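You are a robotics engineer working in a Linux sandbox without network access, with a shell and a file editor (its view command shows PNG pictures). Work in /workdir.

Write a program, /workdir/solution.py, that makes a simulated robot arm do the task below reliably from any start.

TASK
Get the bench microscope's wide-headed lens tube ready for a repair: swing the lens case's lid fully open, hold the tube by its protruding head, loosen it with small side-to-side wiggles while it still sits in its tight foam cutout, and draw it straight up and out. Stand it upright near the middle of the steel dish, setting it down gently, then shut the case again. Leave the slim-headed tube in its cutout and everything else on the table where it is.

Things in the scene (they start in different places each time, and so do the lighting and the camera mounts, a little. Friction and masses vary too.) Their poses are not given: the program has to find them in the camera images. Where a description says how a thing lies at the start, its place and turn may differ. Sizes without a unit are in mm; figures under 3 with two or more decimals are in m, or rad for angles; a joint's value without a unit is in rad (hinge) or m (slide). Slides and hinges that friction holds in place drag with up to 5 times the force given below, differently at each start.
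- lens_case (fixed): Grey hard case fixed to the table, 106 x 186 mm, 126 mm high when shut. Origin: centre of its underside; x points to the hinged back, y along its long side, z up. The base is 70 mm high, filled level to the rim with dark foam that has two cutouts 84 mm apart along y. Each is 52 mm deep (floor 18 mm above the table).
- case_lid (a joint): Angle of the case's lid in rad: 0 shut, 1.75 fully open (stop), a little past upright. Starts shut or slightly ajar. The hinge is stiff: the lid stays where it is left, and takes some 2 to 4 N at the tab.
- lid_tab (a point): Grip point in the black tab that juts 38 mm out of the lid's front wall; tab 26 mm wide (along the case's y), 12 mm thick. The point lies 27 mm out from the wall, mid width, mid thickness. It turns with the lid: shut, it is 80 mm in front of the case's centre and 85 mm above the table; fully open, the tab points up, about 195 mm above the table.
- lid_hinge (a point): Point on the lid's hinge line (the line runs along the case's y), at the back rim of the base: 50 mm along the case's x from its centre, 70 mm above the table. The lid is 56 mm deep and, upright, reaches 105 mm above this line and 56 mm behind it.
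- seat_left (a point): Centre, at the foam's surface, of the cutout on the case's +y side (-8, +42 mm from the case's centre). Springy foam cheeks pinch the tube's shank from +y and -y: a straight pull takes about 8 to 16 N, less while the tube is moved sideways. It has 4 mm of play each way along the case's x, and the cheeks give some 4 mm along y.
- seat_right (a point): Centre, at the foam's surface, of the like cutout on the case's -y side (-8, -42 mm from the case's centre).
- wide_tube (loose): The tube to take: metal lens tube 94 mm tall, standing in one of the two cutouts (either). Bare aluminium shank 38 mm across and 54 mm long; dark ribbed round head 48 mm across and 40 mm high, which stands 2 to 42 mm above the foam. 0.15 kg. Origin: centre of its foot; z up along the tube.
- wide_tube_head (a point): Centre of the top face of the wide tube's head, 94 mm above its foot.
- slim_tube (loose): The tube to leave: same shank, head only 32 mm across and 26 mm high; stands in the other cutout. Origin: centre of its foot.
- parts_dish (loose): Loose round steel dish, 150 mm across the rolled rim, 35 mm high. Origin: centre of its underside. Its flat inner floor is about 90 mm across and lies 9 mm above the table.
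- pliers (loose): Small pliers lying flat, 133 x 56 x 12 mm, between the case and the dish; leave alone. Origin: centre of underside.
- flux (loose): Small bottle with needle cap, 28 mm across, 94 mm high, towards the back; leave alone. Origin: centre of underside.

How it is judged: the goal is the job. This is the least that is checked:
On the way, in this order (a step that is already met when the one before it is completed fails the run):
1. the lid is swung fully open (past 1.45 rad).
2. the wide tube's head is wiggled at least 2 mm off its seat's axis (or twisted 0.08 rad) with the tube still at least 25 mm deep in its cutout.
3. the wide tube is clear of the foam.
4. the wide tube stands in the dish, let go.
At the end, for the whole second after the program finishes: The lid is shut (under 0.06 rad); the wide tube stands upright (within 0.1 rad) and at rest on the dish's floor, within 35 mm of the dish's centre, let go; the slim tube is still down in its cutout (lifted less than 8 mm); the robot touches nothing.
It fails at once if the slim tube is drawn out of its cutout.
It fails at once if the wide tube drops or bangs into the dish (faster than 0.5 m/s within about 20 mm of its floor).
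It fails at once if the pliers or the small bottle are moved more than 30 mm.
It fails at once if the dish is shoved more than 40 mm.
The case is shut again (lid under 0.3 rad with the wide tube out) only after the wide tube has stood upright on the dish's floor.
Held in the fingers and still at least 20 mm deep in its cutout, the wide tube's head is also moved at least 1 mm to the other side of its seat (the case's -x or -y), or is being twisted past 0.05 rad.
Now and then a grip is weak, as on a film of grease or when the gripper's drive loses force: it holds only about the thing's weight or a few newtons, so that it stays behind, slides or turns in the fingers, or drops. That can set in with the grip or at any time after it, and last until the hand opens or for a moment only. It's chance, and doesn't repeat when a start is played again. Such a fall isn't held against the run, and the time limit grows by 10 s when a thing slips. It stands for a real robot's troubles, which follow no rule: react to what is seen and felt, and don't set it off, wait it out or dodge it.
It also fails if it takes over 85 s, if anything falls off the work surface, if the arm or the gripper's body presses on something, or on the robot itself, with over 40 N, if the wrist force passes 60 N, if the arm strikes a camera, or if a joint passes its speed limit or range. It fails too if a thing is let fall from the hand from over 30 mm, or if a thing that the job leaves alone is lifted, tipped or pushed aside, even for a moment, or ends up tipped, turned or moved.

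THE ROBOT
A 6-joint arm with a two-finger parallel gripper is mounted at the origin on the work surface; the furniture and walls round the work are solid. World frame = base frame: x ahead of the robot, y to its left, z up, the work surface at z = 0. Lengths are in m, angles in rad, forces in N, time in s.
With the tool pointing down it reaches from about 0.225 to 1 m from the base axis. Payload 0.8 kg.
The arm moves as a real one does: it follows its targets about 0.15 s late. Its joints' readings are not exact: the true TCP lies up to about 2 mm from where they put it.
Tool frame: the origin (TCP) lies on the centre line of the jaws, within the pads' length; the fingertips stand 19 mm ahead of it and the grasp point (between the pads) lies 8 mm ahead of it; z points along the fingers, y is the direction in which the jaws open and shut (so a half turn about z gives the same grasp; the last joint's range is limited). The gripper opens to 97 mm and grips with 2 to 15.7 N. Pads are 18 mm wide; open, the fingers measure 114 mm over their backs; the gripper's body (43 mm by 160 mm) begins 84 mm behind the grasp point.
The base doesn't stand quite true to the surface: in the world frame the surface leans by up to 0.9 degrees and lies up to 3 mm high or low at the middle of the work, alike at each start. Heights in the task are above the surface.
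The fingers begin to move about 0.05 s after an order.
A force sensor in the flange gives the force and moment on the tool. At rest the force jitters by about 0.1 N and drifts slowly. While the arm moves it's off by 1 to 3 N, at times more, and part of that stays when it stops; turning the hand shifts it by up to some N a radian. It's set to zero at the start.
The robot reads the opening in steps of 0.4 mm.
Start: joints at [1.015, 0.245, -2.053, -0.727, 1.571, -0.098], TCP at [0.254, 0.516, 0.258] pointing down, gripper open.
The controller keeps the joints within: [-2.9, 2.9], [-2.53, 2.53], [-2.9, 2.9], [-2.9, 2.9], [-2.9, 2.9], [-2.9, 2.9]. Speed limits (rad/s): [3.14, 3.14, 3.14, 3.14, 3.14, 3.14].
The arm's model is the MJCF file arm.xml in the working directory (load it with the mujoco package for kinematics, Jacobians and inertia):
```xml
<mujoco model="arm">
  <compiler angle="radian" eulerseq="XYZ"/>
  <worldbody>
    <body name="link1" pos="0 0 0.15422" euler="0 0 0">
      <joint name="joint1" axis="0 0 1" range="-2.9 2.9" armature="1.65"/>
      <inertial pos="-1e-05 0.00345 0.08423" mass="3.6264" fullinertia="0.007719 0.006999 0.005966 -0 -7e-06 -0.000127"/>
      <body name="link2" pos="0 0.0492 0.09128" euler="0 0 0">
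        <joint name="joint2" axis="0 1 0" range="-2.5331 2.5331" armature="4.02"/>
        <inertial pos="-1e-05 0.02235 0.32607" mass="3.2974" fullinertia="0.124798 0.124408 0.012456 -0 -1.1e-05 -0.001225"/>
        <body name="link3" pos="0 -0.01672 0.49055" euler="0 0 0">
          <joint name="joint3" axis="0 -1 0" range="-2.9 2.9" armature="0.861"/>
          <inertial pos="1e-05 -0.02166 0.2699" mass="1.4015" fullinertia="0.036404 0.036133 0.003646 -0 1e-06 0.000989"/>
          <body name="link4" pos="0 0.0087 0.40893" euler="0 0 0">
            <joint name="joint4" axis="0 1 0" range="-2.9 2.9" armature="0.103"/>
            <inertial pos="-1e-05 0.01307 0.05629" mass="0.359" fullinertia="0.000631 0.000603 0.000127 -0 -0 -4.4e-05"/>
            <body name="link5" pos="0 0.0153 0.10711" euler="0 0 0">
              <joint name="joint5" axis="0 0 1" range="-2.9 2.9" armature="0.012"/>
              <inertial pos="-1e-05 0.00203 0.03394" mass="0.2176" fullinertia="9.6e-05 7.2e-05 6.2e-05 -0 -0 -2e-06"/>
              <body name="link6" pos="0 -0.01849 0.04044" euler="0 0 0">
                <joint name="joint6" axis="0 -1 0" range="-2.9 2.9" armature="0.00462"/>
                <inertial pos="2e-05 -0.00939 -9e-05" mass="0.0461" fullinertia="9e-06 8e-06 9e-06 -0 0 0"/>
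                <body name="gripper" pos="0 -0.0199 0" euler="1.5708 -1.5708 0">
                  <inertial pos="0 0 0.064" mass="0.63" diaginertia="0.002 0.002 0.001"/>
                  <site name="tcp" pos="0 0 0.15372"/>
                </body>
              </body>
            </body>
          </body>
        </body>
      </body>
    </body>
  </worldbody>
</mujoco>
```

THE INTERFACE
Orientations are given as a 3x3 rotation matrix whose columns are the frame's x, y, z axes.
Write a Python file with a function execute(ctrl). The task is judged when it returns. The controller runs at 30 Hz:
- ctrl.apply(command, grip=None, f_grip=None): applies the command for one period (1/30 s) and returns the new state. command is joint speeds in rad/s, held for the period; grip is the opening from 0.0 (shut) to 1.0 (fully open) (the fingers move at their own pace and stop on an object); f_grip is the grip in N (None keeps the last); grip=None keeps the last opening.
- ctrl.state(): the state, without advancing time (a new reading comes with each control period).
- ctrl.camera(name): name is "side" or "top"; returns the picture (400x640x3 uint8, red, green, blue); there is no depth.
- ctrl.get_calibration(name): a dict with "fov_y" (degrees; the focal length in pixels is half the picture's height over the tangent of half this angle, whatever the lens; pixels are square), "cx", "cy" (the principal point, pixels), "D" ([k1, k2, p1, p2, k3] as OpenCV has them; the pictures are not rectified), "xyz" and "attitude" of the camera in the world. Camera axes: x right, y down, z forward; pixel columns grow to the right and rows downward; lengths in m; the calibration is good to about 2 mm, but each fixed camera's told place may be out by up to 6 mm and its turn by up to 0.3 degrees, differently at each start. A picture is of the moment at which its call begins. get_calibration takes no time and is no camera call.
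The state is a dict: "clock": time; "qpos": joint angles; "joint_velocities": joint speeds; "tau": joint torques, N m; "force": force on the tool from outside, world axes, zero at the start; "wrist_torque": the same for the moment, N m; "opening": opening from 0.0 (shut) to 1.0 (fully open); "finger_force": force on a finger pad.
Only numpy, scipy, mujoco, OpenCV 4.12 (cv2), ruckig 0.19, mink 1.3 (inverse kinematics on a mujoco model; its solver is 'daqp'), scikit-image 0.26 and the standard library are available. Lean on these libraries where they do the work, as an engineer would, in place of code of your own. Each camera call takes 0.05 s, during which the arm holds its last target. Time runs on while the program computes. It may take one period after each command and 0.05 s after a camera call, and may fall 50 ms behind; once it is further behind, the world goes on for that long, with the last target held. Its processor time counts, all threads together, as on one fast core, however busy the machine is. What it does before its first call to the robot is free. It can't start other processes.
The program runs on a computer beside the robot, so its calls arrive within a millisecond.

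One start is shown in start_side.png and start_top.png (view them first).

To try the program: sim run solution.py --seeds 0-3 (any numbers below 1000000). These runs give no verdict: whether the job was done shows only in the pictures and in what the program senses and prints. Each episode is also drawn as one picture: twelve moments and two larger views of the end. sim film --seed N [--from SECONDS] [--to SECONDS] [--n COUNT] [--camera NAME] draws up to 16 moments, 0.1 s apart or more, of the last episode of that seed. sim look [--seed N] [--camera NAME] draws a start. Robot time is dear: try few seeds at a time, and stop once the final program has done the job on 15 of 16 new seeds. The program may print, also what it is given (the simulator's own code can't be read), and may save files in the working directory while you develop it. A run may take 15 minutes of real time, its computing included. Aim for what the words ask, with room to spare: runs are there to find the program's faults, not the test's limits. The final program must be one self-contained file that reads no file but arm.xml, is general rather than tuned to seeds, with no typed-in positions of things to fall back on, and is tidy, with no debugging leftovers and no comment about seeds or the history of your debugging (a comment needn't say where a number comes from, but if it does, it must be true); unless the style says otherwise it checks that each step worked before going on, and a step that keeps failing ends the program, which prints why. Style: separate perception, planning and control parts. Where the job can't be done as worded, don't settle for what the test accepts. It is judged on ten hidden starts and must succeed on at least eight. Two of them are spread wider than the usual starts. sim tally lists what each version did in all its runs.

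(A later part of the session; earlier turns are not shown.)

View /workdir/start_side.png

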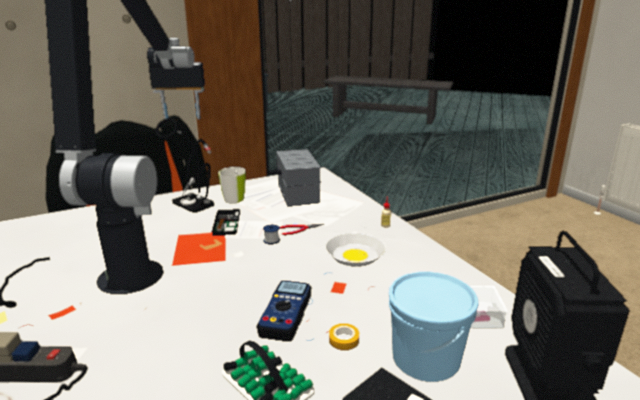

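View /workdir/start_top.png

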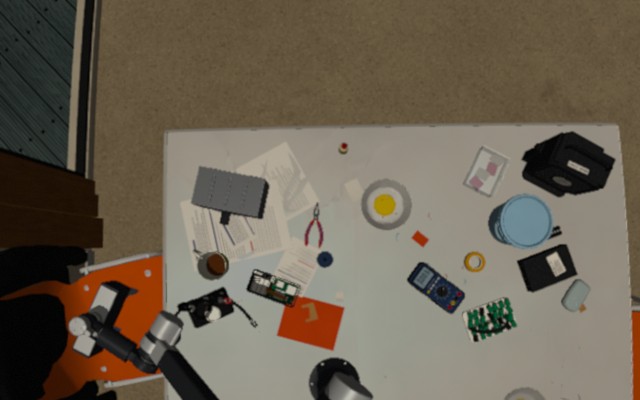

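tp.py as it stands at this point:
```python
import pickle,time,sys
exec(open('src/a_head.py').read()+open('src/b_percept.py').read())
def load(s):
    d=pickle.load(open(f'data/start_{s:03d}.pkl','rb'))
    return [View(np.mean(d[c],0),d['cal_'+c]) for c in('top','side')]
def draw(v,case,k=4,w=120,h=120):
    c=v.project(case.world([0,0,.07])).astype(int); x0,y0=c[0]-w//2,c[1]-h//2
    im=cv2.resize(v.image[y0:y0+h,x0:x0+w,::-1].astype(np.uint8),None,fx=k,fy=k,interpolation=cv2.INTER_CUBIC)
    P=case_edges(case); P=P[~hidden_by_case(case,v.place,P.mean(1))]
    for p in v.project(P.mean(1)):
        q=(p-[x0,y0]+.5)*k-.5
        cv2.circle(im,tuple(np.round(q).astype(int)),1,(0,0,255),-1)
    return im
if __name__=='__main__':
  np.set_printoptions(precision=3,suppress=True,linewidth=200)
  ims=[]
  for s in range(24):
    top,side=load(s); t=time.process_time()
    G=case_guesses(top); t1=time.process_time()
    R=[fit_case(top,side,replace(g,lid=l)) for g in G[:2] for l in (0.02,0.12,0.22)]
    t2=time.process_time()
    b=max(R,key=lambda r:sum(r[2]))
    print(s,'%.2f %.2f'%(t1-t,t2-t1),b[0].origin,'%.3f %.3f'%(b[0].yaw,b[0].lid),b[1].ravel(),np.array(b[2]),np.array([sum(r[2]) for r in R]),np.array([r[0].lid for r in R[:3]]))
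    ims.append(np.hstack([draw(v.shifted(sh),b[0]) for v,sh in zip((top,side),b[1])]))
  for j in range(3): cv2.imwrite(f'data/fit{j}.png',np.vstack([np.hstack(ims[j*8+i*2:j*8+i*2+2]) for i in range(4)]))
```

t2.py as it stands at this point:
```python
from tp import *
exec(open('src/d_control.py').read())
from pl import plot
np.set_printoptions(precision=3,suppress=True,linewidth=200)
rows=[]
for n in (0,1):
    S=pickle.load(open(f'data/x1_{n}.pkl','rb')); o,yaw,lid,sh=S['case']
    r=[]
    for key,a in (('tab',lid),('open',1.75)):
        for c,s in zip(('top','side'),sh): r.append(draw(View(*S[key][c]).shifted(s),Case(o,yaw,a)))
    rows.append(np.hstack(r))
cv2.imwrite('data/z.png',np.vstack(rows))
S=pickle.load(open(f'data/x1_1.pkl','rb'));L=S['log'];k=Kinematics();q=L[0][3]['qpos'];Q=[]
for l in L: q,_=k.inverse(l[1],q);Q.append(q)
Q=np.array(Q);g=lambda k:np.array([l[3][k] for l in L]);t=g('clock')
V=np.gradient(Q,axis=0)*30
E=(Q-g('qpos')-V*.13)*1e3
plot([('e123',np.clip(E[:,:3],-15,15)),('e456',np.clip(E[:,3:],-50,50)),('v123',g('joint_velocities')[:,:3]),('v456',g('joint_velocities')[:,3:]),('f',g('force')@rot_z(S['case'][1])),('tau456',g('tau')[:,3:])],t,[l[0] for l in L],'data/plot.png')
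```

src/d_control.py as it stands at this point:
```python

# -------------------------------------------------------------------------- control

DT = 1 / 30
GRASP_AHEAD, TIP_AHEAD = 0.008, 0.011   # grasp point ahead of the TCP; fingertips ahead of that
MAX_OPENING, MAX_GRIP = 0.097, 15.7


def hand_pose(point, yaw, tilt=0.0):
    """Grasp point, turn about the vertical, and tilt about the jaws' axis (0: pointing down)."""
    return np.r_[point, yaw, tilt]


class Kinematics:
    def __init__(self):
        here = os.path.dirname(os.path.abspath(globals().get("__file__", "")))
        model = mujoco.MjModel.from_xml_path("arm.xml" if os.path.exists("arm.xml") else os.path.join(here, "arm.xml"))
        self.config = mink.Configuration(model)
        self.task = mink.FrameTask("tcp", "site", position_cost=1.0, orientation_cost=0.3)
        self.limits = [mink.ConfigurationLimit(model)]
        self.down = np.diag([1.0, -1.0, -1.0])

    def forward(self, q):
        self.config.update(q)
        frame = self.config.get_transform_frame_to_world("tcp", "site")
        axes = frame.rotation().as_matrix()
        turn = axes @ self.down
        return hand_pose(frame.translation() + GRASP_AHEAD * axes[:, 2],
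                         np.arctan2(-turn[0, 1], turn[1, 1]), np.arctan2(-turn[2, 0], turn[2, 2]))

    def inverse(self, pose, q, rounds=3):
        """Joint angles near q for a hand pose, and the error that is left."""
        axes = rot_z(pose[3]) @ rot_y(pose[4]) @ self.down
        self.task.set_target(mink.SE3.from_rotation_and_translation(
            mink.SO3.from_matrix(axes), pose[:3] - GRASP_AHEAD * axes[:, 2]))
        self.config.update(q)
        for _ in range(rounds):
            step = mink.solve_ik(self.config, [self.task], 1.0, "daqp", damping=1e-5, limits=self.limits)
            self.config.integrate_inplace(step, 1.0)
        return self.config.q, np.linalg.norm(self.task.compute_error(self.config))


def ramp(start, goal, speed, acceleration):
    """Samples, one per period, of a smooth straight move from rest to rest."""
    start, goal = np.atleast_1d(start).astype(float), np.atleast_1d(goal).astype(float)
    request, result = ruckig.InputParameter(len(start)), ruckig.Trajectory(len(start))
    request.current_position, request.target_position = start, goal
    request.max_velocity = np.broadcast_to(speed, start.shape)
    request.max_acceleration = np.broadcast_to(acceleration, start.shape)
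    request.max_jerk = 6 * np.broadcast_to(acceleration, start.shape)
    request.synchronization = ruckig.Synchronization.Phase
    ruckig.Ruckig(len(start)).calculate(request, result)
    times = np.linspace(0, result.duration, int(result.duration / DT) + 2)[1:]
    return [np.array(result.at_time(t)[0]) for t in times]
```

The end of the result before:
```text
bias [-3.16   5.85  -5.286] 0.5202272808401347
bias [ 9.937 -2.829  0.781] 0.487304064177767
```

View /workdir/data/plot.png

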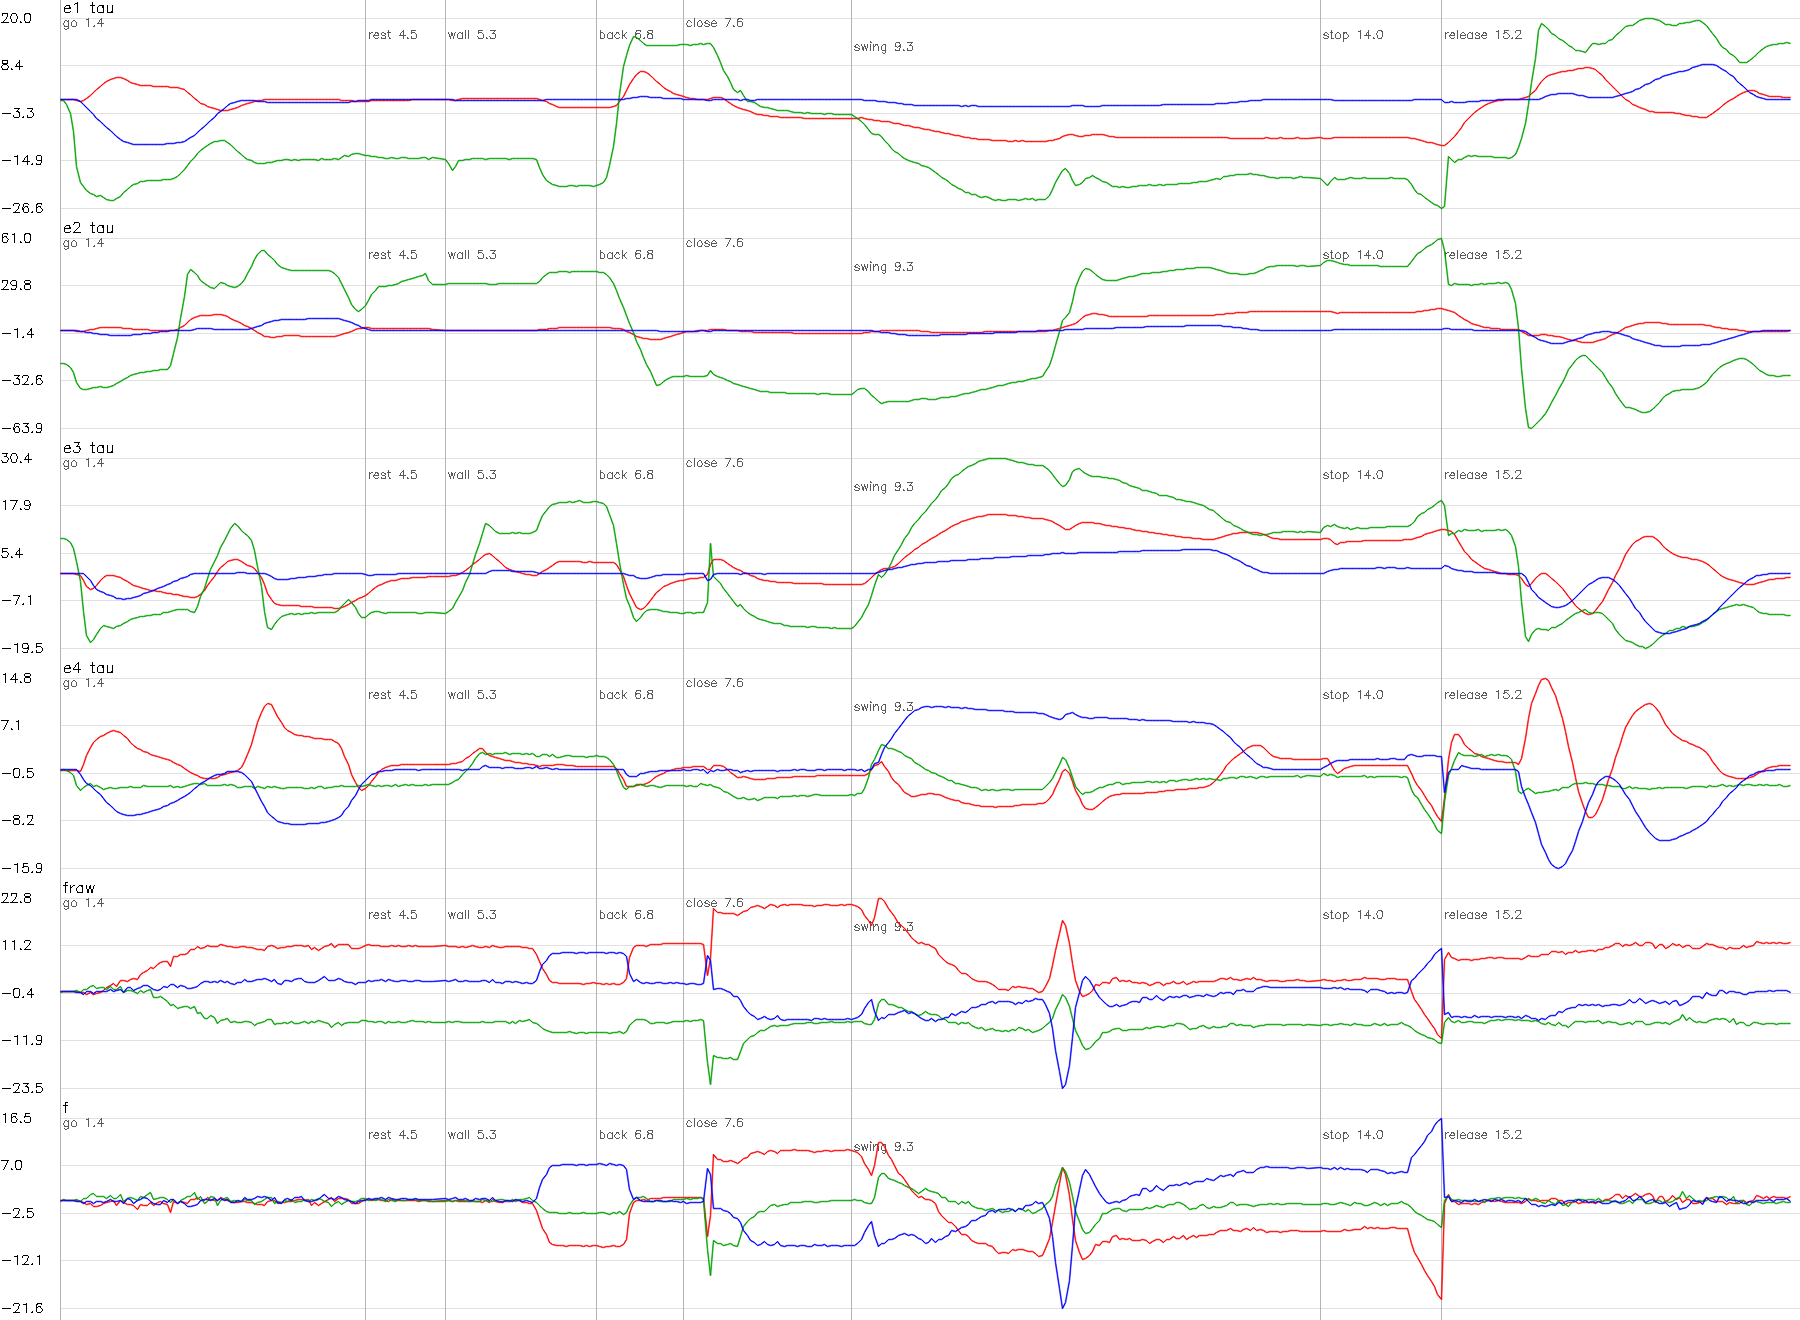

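```bash
cd /workdir; cat > t4.py <<'E'
from tp import *
exec(open('src/d_control.py').read())
np.set_printoptions(precision=3,suppress=True,linewidth=200)
for n in (0,1):
    S=pickle.load(open(f'data/x1_{n}.pkl','rb'));L=S['log'];k=Kinematics();q=L[0][3]['qpos'];Q=[]
    for l in L: q,_=k.inverse(l[1],q);Q.append(q)
    Q=np.array(Q);g=lambda k:np.array([l[3][k] for l in L]);t=g('clock');tags=np.array([l[0] for l in L])
    m=k.config.model;d=mujoco.MjData(m);G=[]
    for q in g('qpos'):
        d.qpos[:]=q;mujoco.mj_forward(m,d);G.append(d.qfrc_bias.copy())
    T=g('tau')-np.array(G);V=g('joint_velocities');free=g('finger_force')==0;c=np.isin(tags,['swing','stop'])|((tags=='close')&(g('finger_force')>15))
    for j in range(6):
        mv=free&(np.abs(V[:,j])>.01)
        fr=np.linalg.lstsq(np.c_[np.sign(V[mv,j]),V[mv,j],np.ones(mv.sum())],T[mv,j],rcond=None)[0]
        A=np.c_[Q[c,j]-g('qpos')[c,j],V[c,j],np.ones(c.sum())]
        p=np.linalg.lstsq(A,T[c,j],rcond=None)[0]
        print(n,j,'fric',fr,'kp',p,'lag',-p[1]/p[0],'delta mrad',fr[0]/p[0]*1e3,np.std(A@p-T[c,j]))
E
python t4.py
```

```text
0 0 fric [ 4.689  3.337 -0.145] kp [1131.337 -157.052    4.367] lag 0.13881943146127645 delta mrad 4.1447881986161965 0.4230439028200963
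0 1 fric [10.158  7.128 -0.002] kp [1848.796 -246.309  -10.377] lag 0.13322649950370177 delta mrad 5.494202031604844 2.1522187393666288
0 2 fric [3.617 2.183 0.056] kp [590.577 -75.61   -2.571] lag 0.12802802313217032 delta mrad 6.123719355897683 0.885633598044864
0 3 fric [ 0.842  0.239 -0.008] kp [149.556 -19.998  -0.97 ] lag 0.13371308932288434 delta mrad 5.628041279285162 0.3828707655127745
0 4 fric [ 0.268  0.051 -0.052] kp [161.017 -21.803  -0.19 ] lag 0.13540664359460514 delta mrad 1.6661514663887471 0.13448076050979657
0 5 fric [0.226 0.034 0.003] kp [44.168 -6.109 -0.059] lag 0.13831229232848383 delta mrad 5.111945847581442 0.06208117400804072
1 0 fric [ 4.648  3.525 -0.073] kp [1143.992 -157.007   -4.849] lag 0.13724523967587557 delta mrad 4.063237600275175 0.5923776108857
1 1 fric [9.926 7.015 0.036] kp [1723.004 -223.956   -9.267] lag 0.12998020227701226 delta mrad 5.7609974158534465 2.3675428149522952
1 2 fric [3.533 2.209 0.006] kp [660.71  -89.742  -2.579] lag 0.13582716554223345 delta mrad 5.347107727483056 0.8930640706222881
1 3 fric [ 0.821  0.28  -0.01 ] kp [256.174 -35.997  -0.499] lag 0.14051864856358012 delta mrad 3.206436478033519 0.4975404762573292
1 4 fric [0.313 0.107 0.005] kp [131.727 -15.976   0.353] lag 0.12128371669497692 delta mrad 2.377030170828302 0.23384567627821432
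1 5 fric [0.225 0.055 0.   ] kp [ 86.191 -10.757  -0.167] lag 0.12480202432150697 delta mrad 2.6079626535897327 0.0987556180029712
```

```bash
cd /workdir; python - <<'E'
s=open('src/d_control.py').read()
i=s.index('class Kinematics'); j=s.index('def ramp')
kin=s[i:j]; rampf=s[j:]
kin=kin.replace('''        here = os.path.dirname(os.path.abspath(globals().get("__file__", "")))
        model = mujoco.MjModel.from_xml_path("arm.xml" if os.path.exists("arm.xml") else os.path.join(here, "arm.xml"))
''','''        model = mujoco.MjModel.from_xml_path("arm.xml")
''').replace('''        self.down = np.diag([1.0, -1.0, -1.0])
''','').replace('self.down','DOWN').replace('rot_z(pose[3]) @ rot_y(pose[4]) @ DOWN','hand_axes(pose)')
open('src/c_plan.py','w').write('''

# ------------------------------------------------------------------------- planning

DT = 1 / 30
GRASP_AHEAD, TIP_AHEAD = 0.008, 0.011   # grasp point ahead of the TCP; fingertips ahead of that
PAD_HALF_WIDTH = 0.009
DOWN = np.diag([1.0, -1.0, -1.0])
TAB_GRIP = np.array([-0.074, 0.0, 0.083])
TRAVEL_HEIGHT = 0.250                   # the fingertips clear the open lid's tab
HEAD_GRIP = TUBE_HEIGHT - 0.021         # grasp point above the tube's foot


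def hand_pose(point, yaw, tilt=0.0):
    """Grasp point, turn about the vertical, and tilt about the jaws' axis (0: pointing down)."""
    return np.r_[point, yaw, tilt]


def hand_axes(pose):
    return rot_z(pose[3]) @ rot_y(pose[4]) @ DOWN


def moved(pose, shift):
    return pose + np.r_[shift, 0.0, 0.0]


def at_height(pose, height):
    return moved(pose, (height - pose[2]) * UP)


'''+kin+rampf+'''

class LidPath:
    """Hand poses on the tab. The hand leans with the lid as far as the arm comfortably
    can, since a tab that pivots between the pads creeps out of them under load."""

    def __init__(self, case, kinematics, q):
        self.case = case
        self.tilts = [self.most_lean(kinematics, q, 0.0, np.linspace(-0.35, 0.1, 10)),
                      self.most_lean(kinematics, q, LID_STOP, np.linspace(0.8, 0.0, 9))]

    def most_lean(self, kinematics, q, lid, tilts):
        for tilt in tilts:
            pose = hand_pose(self.case.on_lid(TAB_GRIP, lid), self.case.yaw, tilt)
            if kinematics.comfortable(pose, q):
                return tilt
        raise StepFailed("the lid's tab is out of reach")

    def pose(self, lid):
        return hand_pose(self.case.on_lid(TAB_GRIP, lid), self.case.yaw, np.interp(lid, [0, LID_STOP], self.tilts))

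    def directions(self, lid):
        """Unit vectors at the tab: away from the hinge, along the hinge, and towards open."""
        outward = self.case.on_lid(TAB_GRIP, lid) - self.case.world(HINGE)
        outward /= np.linalg.norm(outward)
        along = self.case.axes[:, 1]
        return outward, along, np.cross(along, outward)

    def angle_at(self, point):
        """The lid's angle if the tab's grip point is at this place."""
        now, shut = self.case.local(point) - HINGE, TAB_GRIP - HINGE
        return np.arctan2(now[2], -now[0]) - np.arctan2(shut[2], -shut[0])


def viewing_pose(case):
    """Where the hand hides neither the case nor the dish from the cameras."""
    bearing = np.arctan2(case.origin[1], case.origin[0])
    return hand_pose(rot_z(bearing) @ [0.31, 0.0, TRAVEL_HEIGHT], case.yaw)


def carry_route(case, start, goal):
    """Level waypoints from start to goal (hand poses) that keep a hanging tube off the open lid."""
    ends = case.local(np.array([start[:3], goal[:3]]))
    line = np.linspace(*ends, 50)
    near_lid = (np.abs(line[:, 1]) < LID_BOX[1, 1] + 0.050) & (line[:, 0] > HINGE[0] - 0.045)
    if not near_lid.any():
        return [goal]
    corner = [SEAT_X, np.sign(ends[1, 1]) * (LID_BOX[1, 1] + 0.055), ends[1, 2]]
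    return [hand_pose(case.world(corner), start[3]), goal]
''')
s=open('src/c_plan.py').read()
s=s.replace('''self.task.compute_error(self.config))
''','''self.task.compute_error(self.config))

    def comfortable(self, pose, q):
        """Whether a pose is reached with the elbow neither folded nor stretched, off the limits."""
        for waypoint in np.linspace(self.forward(q), pose, 8):
            q, error = self.inverse(waypoint, q)
        return error < 1e-3 and -2.62 < q[2] < -0.65 and np.abs(q).max() < 2.75
''')
open('src/c_plan.py','w').write(s)
E
cat > src/d_control.py <<'E'


# -------------------------------------------------------------------------- control

MAX_OPENING, MAX_GRIP, LIGHT_GRIP = 0.097, 15.7, 5.0
FORCE_LIMIT = 38.0


class ForceGauge:
    """The wrist force without the sensor's bias, which turns with the hand and is learnt in free motion."""

    def __init__(self, axes):
        self.start_axes = axes
        self.normal, self.moment = 0.01 * np.eye(3), np.zeros(3)
        self.bias, self.zero = np.zeros(3), np.zeros(3)

    def learn(self, raw, axes):
        turn = axes - self.start_axes
        self.normal += turn.T @ turn
        self.moment += turn.T @ raw
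        self.bias = np.linalg.solve(self.normal, self.moment)

    def read(self, raw, axes):
        return raw - (axes - self.start_axes) @ self.bias - self.zero


class Arm:
    """Streams hand poses to the joints and offers moves that stop or yield by feel."""
    MAX_JOINT_SPEED = 2.0
    # Joint error that just overcomes each joint's friction. The target leads by this much,
    # or the arm would not follow small moves while it is in contact.
    FRICTION_LEAD = np.array([3.6, 4.8, 4.2, 2.4, 1.5, 1.8]) * 1e-3
    LEAD_TRAVEL = 0.0008
    YIELD = 0.0007   # m/s for each newton

    def __init__(self, ctrl, kinematics):
        self.ctrl, self.kinematics = ctrl, kinematics
        self.state = ctrl.state()
        self.q = np.array(self.state["qpos"])
        self.sent, self.heading = self.q.copy(), np.zeros(6)
        self.pose = kinematics.forward(self.q)
        self.target = self.pose.copy()
        self.gauge = ForceGauge(hand_axes(self.pose))
        self.force = np.zeros(3)
        self.jaws, self.grip_force = MAX_OPENING, MAX_GRIP

    @property
    def opening(self):
        return self.state["opening"] * MAX_OPENING

    def holds(self, width):
        return self.opening > width - 0.004

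    def step(self, target=None):
        """Send one period's command and take the new readings."""
        if target is not None:
            self.target = np.array(target)
        q, error = self.kinematics.inverse(self.target, self.q)
        if error > 0.01:
            raise StepFailed("a hand pose is out of reach")
        self.heading = np.clip(self.heading + (q - self.q) / self.LEAD_TRAVEL, -1, 1)
        self.q = q
        speeds = (q + self.heading * self.FRICTION_LEAD - self.sent) / DT
        speeds /= max(1.0, np.abs(speeds).max() / self.MAX_JOINT_SPEED)
        self.sent += speeds * DT
        self.state = self.ctrl.apply(speeds, grip=self.jaws / MAX_OPENING, f_grip=self.grip_force)
        self.pose = self.kinematics.forward(self.state["qpos"])
        self.force = self.gauge.read(self.state["force"], hand_axes(self.pose))

    def wait(self, seconds):
        for _ in range(round(seconds / DT)):
            self.step()

    def tare(self):
        """Let the arm settle and take the present force as zero."""
        self.wait(0.2)
        readings = []
        for _ in range(4):
            self.step()
            readings.append(self.force)
        self.gauge.zero += np.mean(readings, 0)
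        self.force = self.force - np.mean(readings, 0)

    def halt(self):
        """Pull the target back to where the hand is."""
        self.step(np.r_[self.pose[:3], self.target[3:]])

    def move(self, goal, speed=0.35, until=None):
        """Straight move; returns False if `until` cut it short."""
        for pose in ramp(self.target, goal, [speed] * 3 + [1.3, 1.1], [0.8] * 3 + [3.0, 3.0]):
            self.step(pose)
            if self.jaws > 0 and self.state["finger_force"] == 0 and np.linalg.norm(self.force) < 20:
                self.gauge.learn(self.state["force"], hand_axes(self.pose))
            if until is not None and until():
                return False
            if np.linalg.norm(self.force) > FORCE_LIMIT:
                self.halt()
                raise StepFailed("the hand ran into something")
        return True

    def touch(self, direction, distance, speed, force=3.0):
        """Creep along a direction until something resists; the pose there, or None."""
        self.tare()
        for _ in range(int(distance / speed / DT)):
            self.step(moved(self.target, direction * speed * DT))
            if -self.force @ direction > force:
                contact = self.pose.copy()
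                self.halt()
                return contact
        return None

    def give_way(self, *directions):
        """One period's shift that relieves the force along some directions."""
        return sum(d * np.clip(self.force @ d, -25, 25) for d in directions) * self.YIELD * DT

    def grip(self, width):
        """Close on a thing, centring the hand on it by feel; whether it has the expected width."""
        self.tare()
        self.jaws, self.grip_force = 0.0, LIGHT_GRIP
        across, calm = hand_axes(self.target)[:, 1], 0
        for _ in range(round(2.5 / DT)):
            before = self.opening
            self.step(moved(self.target, 1.5 * self.give_way(across)))
            settled = abs(self.opening - before) < 2e-4 and abs(self.force @ across) < 1.5
            calm = calm + 1 if settled and (self.state["finger_force"] > 0 or self.opening < 0.002) else 0
            if calm == 4:
                break
        self.grip_force = MAX_GRIP
        self.wait(0.2)
        return abs(self.opening - width) < 0.004

    def release(self, opening):
        self.jaws = opening
        for _ in range(round(1.0 / DT)):
            self.step()
            if self.opening > opening - 0.003:
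                break
E
python - <<'E'
s=open('/workdir/src/b_percept.py').read()
s+='''

def find_case(top, side):
    """The case and the two cameras' pixel shifts."""
    best = None
    for guess in case_guesses(top):
        fits = [fit_case(top, side, replace(guess, lid=lid)) for lid in (0.04, 0.2)]
        best = max(fits + ([best] if best else []), key=lambda fit: sum(fit[2]))
        if min(best[2]) > 0.55:
            break
    case, shifts, support = fit_case(top, side, best[0])
    if min(support) < 0.5:
        raise StepFailed("the case cannot be found")
    return case, shifts


def lid_angle(views, case):
    """The lid's angle that the pictures support best."""
    def support(lid):
        return sum(edge_support(view, replace(case, lid=lid), slice(len(BASE_EDGES), None)) for view in views)

    coarse = max(np.arange(0.0, LID_STOP + 0.02, 0.025), key=support)
    return max(np.clip(coarse + np.linspace(-0.02, 0.02, 9), 0, LID_STOP), key=support)


def spot_contrast(image, radius, surround):
    """Mean of a plan image within a radius less its mean over a ring (inner, outer radius) round that."""
    cells = int(surround[1] / PlanMap.CELL) + 1
    distance = np.hypot(*np.mgrid[-cells:cells + 1, -cells:cells + 1]) * PlanMap.CELL
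    disc, ring = distance < radius, (distance > surround[0]) & (distance < surround[1])
    return cv2.filter2D(image, -1, (disc / disc.sum() - ring / ring.sum()).astype(np.float32))


def circle_edges(centre, radius, count=32):
    angles = np.linspace(0, 2 * np.pi, count + 1)
    points = centre + radius * np.c_[np.cos(angles), np.sin(angles), np.zeros(count + 1)]
    return np.stack([points[:-1], points[1:]], 1)


def find_dish(top):
    """Centre of the dish's floor: a yellow patch inside a round rim of the right size."""
    plan = PlanMap(top, DISH_FLOOR)
    yellow = (plan.image[..., :2].min(-1) - plan.image[..., 2]) / (plan.image.max(-1) + 10)
    score = spot_contrast(yellow, 0.028, (0.038, 0.050))

    def rim_support(centre):
        rim = circle_edges(centre + (DISH_HEIGHT - DISH_FLOOR) * UP, DISH_RADIUS)
        contrast = edge_profiles(top, rim, np.linspace(-1.5, 1.5, 5))[0].max(1)
        return np.mean(contrast / (contrast + 6.0))

    merits = {cell: score[cell] * rim_support(plan.points[cell]) for cell in plan.peaks(score, 4, 0.08)}
    cell = max(merits, key=merits.get, default=None)
    if cell is None or merits[cell] < 0.08:
        raise StepFailed("the dish cannot be found")
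    return plan.points[cell]


def find_wide_head(top, case):
    """Side (+1, -1) and place in the case's frame of the larger bright head."""
    plan = PlanMap(top, case.origin[2] + SEAT_FLOOR + TUBE_HEIGHT)
    grey = plan.image.mean(-1)
    heads = []
    for side in (1, -1):
        near = np.linalg.norm(plan.points[..., :2] - case.seat(side, 0.0)[:2], axis=-1) < 0.026
        bright = near & (grey > 0.35 * grey[near].min() + 0.65 * grey[near].max())
        heads.append((bright.sum(), side, case.local(plan.points[bright].mean(0))))
    print('heads', heads)
    return max(heads, key=lambda head: head[0])[1:]


class Eyes:
    """Takes pictures with both cameras, corrected by what is known of their mounting errors."""

    def __init__(self, ctrl):
        self.ctrl = ctrl
        self.shifts = np.zeros((2, 2))

    def look(self):
        return [View(self.ctrl.camera(name), self.ctrl.get_calibration(name)).shifted(shift)
                for name, shift in zip(("top", "side"), self.shifts)]

    def align(self, views, seen, felt):
        """Shift the cameras so that what appeared at one place appears where it was felt."""
        self.shifts = self.shifts + [view.project(seen) - view.project(felt) for view in views]
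'''
open('/workdir/src/b_percept.py','w').write(s)
E
cat > src/e_job.py <<'E'


# -------------------------------------------------------------------------- the job

class Job:
    TRIES = 3
    TAB_JAWS, TUBE_JAWS = 0.060, 0.078

    def __init__(self, ctrl, kinematics):
        self.arm, self.eyes, self.kinematics = Arm(ctrl, kinematics), Eyes(ctrl), kinematics
        self.views = self.eyes.look()
        self.case, self.eyes.shifts = find_case(*self.views)
        self.dish = find_dish(self.views[0].shifted(self.eyes.shifts[0]))
        self.case_felt = False
        print(self.case, self.dish)

    def run(self):
        self.swing_lid(LID_STOP)
        self.transfer_tube()
        self.swing_lid(0.0)

    def report(self, text):
        print(f"{self.arm.state['clock']:5.1f} s  {text}")

    def travel(self, goal):
        """Go to the point above a pose, clear of everything on the table."""
        if self.arm.target[2] < TRAVEL_HEIGHT - 0.005:
            self.arm.move(at_height(self.arm.target, TRAVEL_HEIGHT))
        self.arm.move(at_height(goal, TRAVEL_HEIGHT), 0.45)

    def step_back_and_look(self):
        self.travel(viewing_pose(self.case))
        self.arm.wait(0.15)
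        self.views = self.eyes.look()
        self.case = replace(self.case, lid=lid_angle(self.views, self.case))

    def correct_case(self, shift):
        """Move the case, and all else that was seen, by an error found by touch."""
        self.eyes.align(self.views, self.case.origin, self.case.origin + shift)
        self.case = replace(self.case, origin=self.case.origin + shift)
        self.dish = self.dish + shift
        print('correct', shift @ self.case.axes)

    # The lid

    def lid_path(self):
        return LidPath(self.case, self.kinematics, self.arm.q)

    def swing_lid(self, goal):
        for _ in range(self.TRIES + 1):
            if self.grip_tab():
                self.turn_lid(goal)
            self.arm.release(self.TAB_JAWS)
            self.arm.move(moved(self.arm.target, -0.035 * hand_axes(self.arm.target)[:, 2]))
            self.step_back_and_look()
            self.report(f"the lid is seen at {self.case.lid:.2f} rad")
            if abs(self.case.lid - goal) < (0.1 if goal else 0.05):
                return
        raise StepFailed("the lid does not " + ("open" if goal else "shut"))

    def grip_tab(self):
        arm, path, lid = self.arm, self.lid_path(), self.case.lid
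        arm.jaws = self.TAB_JAWS
        outward = path.directions(lid)[0]
        ready = moved(path.pose(lid), (0.0 if self.case_felt else 0.007) * outward)
        above = moved(ready, -0.05 * hand_axes(ready)[:, 2])
        self.travel(above)
        arm.move(above)
        arm.move(ready, 0.12)
        if not self.case_felt:
            self.feel_front_wall()
            path = self.lid_path()
            arm.move(path.pose(lid), 0.05)
        if not arm.grip(TAB_WIDTH):
            self.report("the fingers missed the tab")
            return False
        if not self.case_felt:
            along = self.case.axes[:, 1]
            self.correct_case(along * ((arm.pose[:3] - self.case.origin) @ along))
            self.case_felt = True
        return True

    def feel_front_wall(self):
        """Touch the lid's front wall with the fingers, astride the tab, to fix the case's depth."""
        ahead = self.case.axes[:, 0]
        contact = self.arm.touch(ahead, 0.032, 0.014)
        if contact is None:
            raise StepFailed("the case is not where it was seen")
        corner = contact[:3] + hand_axes(contact) @ [PAD_HALF_WIDTH, 0.0, TIP_AHEAD]
        inward = self.case.axes @ rot_y(self.case.lid)[:, 0]
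        gap = (corner - self.case.on_lid(LID_BOX[0])) @ inward
        self.correct_case(ahead * gap / (ahead @ inward))

    def turn_lid(self, goal):
        """Swing the gripped tab about the hinge, yielding across the arc, until the lid meets its stop."""
        arm, path = self.arm, self.lid_path()
        start = self.case.lid
        sense = 1.0 if goal > 0 else -1.0
        slow_from = goal - sense * min(0.05, abs(goal - start))
        quick = [angle for angle, in ramp(start, slow_from, 0.55, 1.2)]
        slow = slow_from + sense * np.arange(0, 0.30, 0.12 * DT)
        offset, drags = arm.target - path.pose(start), []
        for i, angle in enumerate([*quick, *slow]):
            outward, along, opening = path.directions(path.angle_at(arm.pose[:3]))
            drags.append(-sense * arm.force @ opening)
            if not arm.holds(TAB_WIDTH):
                self.report("the tab slipped out of the fingers")
                break
            usual = np.median(drags[max(0, len(quick) - 25):len(quick)]) if i >= len(quick) else np.inf
            if drags[-1] > usual + 7.0 or np.linalg.norm(arm.force) > FORCE_LIMIT:
                break
            offset = moved(offset, arm.give_way(outward, along))
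            arm.step(path.pose(angle) + offset)
        print('turn', angle, path.angle_at(arm.pose[:3]), np.median(drags), drags[-1], offset[:3] @ self.case.axes)
        arm.halt()

    # The tube

    def transfer_tube(self):
        arm, case = self.arm, self.case
        side, head = find_wide_head(self.views[0], case)
        grasp = hand_pose(case.seat(side, SEAT_FLOOR + HEAD_GRIP), case.yaw)
        arm.jaws = self.TUBE_JAWS
        above = moved(grasp, 0.045 * UP)
        arm.move(at_height(grasp, 0.2))
        arm.move(grasp, 0.12)
        print(arm.grip(HEAD_WIDTH), arm.opening, case.local(arm.pose[:3]))
        self.wiggle(side)
        self.draw_out()
        self.set_down()
        self.step_back_and_look()

    def wiggle(self, side):
        arm = self.arm
        centre, rest = arm.pose[:3].copy(), arm.target.copy()
        for axis in (0, 1):
            for sense in (1, -1, 1, -1):
                direction = sense * self.case.axes[:, axis]
                for _ in range(40):
                    arm.step(moved(arm.target, direction * 0.018 * DT + arm.give_way(UP)))
                    if (arm.pose[:3] - centre) @ direction > 0.002 or -arm.force @ direction > 22:
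                        break
                arm.wait(0.1)
            arm.move(rest, 0.03)
        arm.wait(0.2)

    def draw_out(self):
        arm = self.arm
        for rise, in ramp(arm.target[2], self.case.origin[2] + FOAM_TOP + HEAD_GRIP + 0.008, 0.04, 0.2):
            arm.step(at_height(moved(arm.target, arm.give_way(*self.case.axes.T[:2])), rise))
        arm.move(at_height(arm.target, self.case.origin[2] + 0.115 + HEAD_GRIP), 0.15)

    def set_down(self):
        arm = self.arm
        over = hand_pose(np.r_[self.dish[:2], arm.target[2]], arm.target[3])
        for waypoint in carry_route(self.case, arm.target, over):
            arm.move(waypoint, 0.3)
        arm.move(at_height(over, DISH_FLOOR + HEAD_GRIP + 0.035), 0.15)
        contact = arm.touch(-UP, 0.05, 0.02)
        print('contact', contact, DISH_FLOOR + HEAD_GRIP)
        arm.wait(0.2)
        arm.release(self.TUBE_JAWS)


def execute(ctrl):
    kinematics = Kinematics()
    try:
        Job(ctrl, kinematics).run()
    except StepFailed as reason:
        print("Stopped:", reason)
E
cat > src/z_dev.py <<'E'

import pickle,glob,sys,traceback
np.set_printoptions(precision=4,suppress=True,linewidth=200)
_REC={'log':[],'looks':[]}
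_step=Arm.step
def _logstep(self,target=None):
    _step(self,target)
    f=sys._getframe(1); tag='?'
    while f is not None:
        if isinstance(f.f_locals.get('self'),Job):
            tag=f.f_code.co_name; j=f.f_locals['self']; _REC['case']=(j.case.origin,j.case.yaw,j.case.lid); _REC['dish']=j.dish; break
        f=f.f_back
    st=dict(self.state); st['raw']=st['force']; st['force']=self.force.copy()
    _REC['log'].append((tag,self.target.copy(),self.pose.copy(),st))
Arm.step=_logstep
_look=Eyes.look
def _loglook(self):
    v=_look(self)
    _REC['looks'].append({'t':self.ctrl.state()['clock'],'im':[x.image.astype(np.uint8) for x in v],'cal':[self.ctrl.get_calibration(n) for n in('top','side')],'shifts':np.array(self.shifts)})
    return v
Eyes.look=_loglook
_execute=execute
def execute(ctrl):
    _REC['log'].clear();_REC['looks'].clear()
    try: _execute(ctrl)
    finally:
        n=len(glob.glob('/workdir/data/run_*.pkl')); pickle.dump(_REC,open(f'/workdir/data/run_{n}.pkl','wb')); print('saved run',n)
E
cat > mk.sh <<'E'
cd /workdir; cat src/a_head.py src/b_percept.py src/c_plan.py src/d_control.py src/e_job.py > solution.py; cat solution.py src/z_dev.py > dev.py
E
sh mk.sh; cat > t5.py <<'E'
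from tp import *
np.set_printoptions(precision=3,suppress=True,linewidth=200)
ims=[]
for s in range(24):
    top,side=load(s); t=time.process_time(); c,sh=find_case(top,side); t1=time.process_time()
    d=find_dish(top);t2=time.process_time(); a=lid_angle([top.shifted(sh[0]),side.shifted(sh[1])],c)
    print(s,c.origin,'%.3f %.3f %.3f'%(c.yaw,c.lid,a),d,'%.2f %.2f %.2f'%(t1-t,t2-t1,time.process_time()-t2))
    im=top.image[...,::-1].astype(np.uint8).copy();u=top.project(d).astype(int);k=3
    im=cv2.resize(im[u[1]-40:u[1]+40,u[0]-40:u[0]+40],None,fx=k,fy=k,interpolation=cv2.INTER_CUBIC)
    for p in top.project(circle_edges(d+[0,0,.026],.075)[:,0]): cv2.circle(im,tuple(np.round((p-u+40.5)*k-.5).astype(int)),1,(0,0,255),-1)
    ims.append(im)
cv2.imwrite('data/z.png',np.vstack([np.hstack(ims[i*8:i*8+8]) for i in range(3)]))
E
OMP_NUM_THREADS=1 python t5.py
```

View /workdir/data/z.png

```text
0 [ 0.57   0.216 -0.001] -0.299 0.137 0.125 [ 0.625 -0.058  0.009] 0.91 0.02 0.05
1 [ 0.521 -0.102 -0.002] 0.267 0.188 0.190 [0.52  0.252 0.009] 0.87 0.02 0.05
2 [ 0.537 -0.158 -0.001] 0.048 0.058 0.070 [0.573 0.2   0.009] 0.94 0.03 0.05
3 [0.6   0.225 0.002] -0.253 0.151 0.135 [ 0.55  -0.198  0.009] 0.93 0.02 0.05
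4 [ 0.474 -0.273 -0.002] -0.133 0.016 0.025 [0.63  0.127 0.009] 1.17 0.02 0.05
5 [ 0.498  0.134 -0.   ] -0.260 0.027 0.030 [ 0.538 -0.108  0.009] 0.88 0.02 0.05
6 [0.478 0.167 0.   ] -0.082 0.091 0.100 [ 0.533 -0.18   0.009] 0.91 0.03 0.05
7 [0.534 0.18  0.001] 0.166 0.055 0.065 [ 0.528 -0.215  0.009] 0.95 0.03 0.05
8 [ 0.523 -0.155 -0.   ] -0.164 0.010 0.015 [0.458 0.12  0.009] 1.06 0.03 0.05
9 [ 0.449 -0.257 -0.003] 0.162 0.201 0.210 [0.655 0.087 0.009] 1.03 0.02 0.05
10 [0.499 0.218 0.001] -0.216 0.197 0.175 [ 0.445 -0.32   0.009] 0.91 0.03 0.05
11 [0.58  0.111 0.002] -0.281 0.116 0.115 [ 0.455 -0.245  0.009] 0.93 0.02 0.05
12 [ 0.472 -0.285 -0.002] -0.196 0.183 0.185 [0.545 0.32  0.009] 0.98 0.03 0.05
13 [ 0.59  -0.246 -0.001] -0.146 0.112 0.115 [0.55  0.295 0.009] 1.02 0.02 0.05
14 [ 0.577 -0.075 -0.002] 0.222 0.088 0.095 [0.63  0.162 0.009] 0.98 0.02 0.05
15 [0.566 0.134 0.   ] -0.279 0.224 0.200 [ 0.475 -0.31   0.009] 1.05 0.03 0.05
16 [ 0.557 -0.232 -0.   ] -0.097 0.082 0.090 [0.57  0.232 0.009] 0.94 0.03 0.05
17 [ 0.496  0.257 -0.001] -0.081 0.085 0.060 [ 0.515 -0.2    0.009] 0.89 0.02 0.05
18 [ 0.565 -0.174 -0.   ] -0.253 0.009 0.005 [0.605 0.207 0.009] 1.03 0.03 0.05
19 [ 0.502 -0.127 -0.002] -0.263 0.101 0.100 [0.598 0.335 0.009] 0.96 0.03 0.05
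20 [ 0.47  -0.302 -0.   ] 0.013 0.028 0.040 [0.543 0.237 0.009] 1.04 0.03 0.05
21 [ 0.515  0.145 -0.002] -0.253 0.014 0.000 [ 0.443 -0.093  0.009] 1.02 0.03 0.05
22 [ 0.574 -0.135  0.   ] 0.090 0.107 0.115 [0.485 0.077 0.009] 0.97 0.03 0.05
23 [ 0.556  0.277 -0.   ] -0.241 0.174 0.170 [ 0.52  -0.233  0.009] 1.00 0.03 0.05
```

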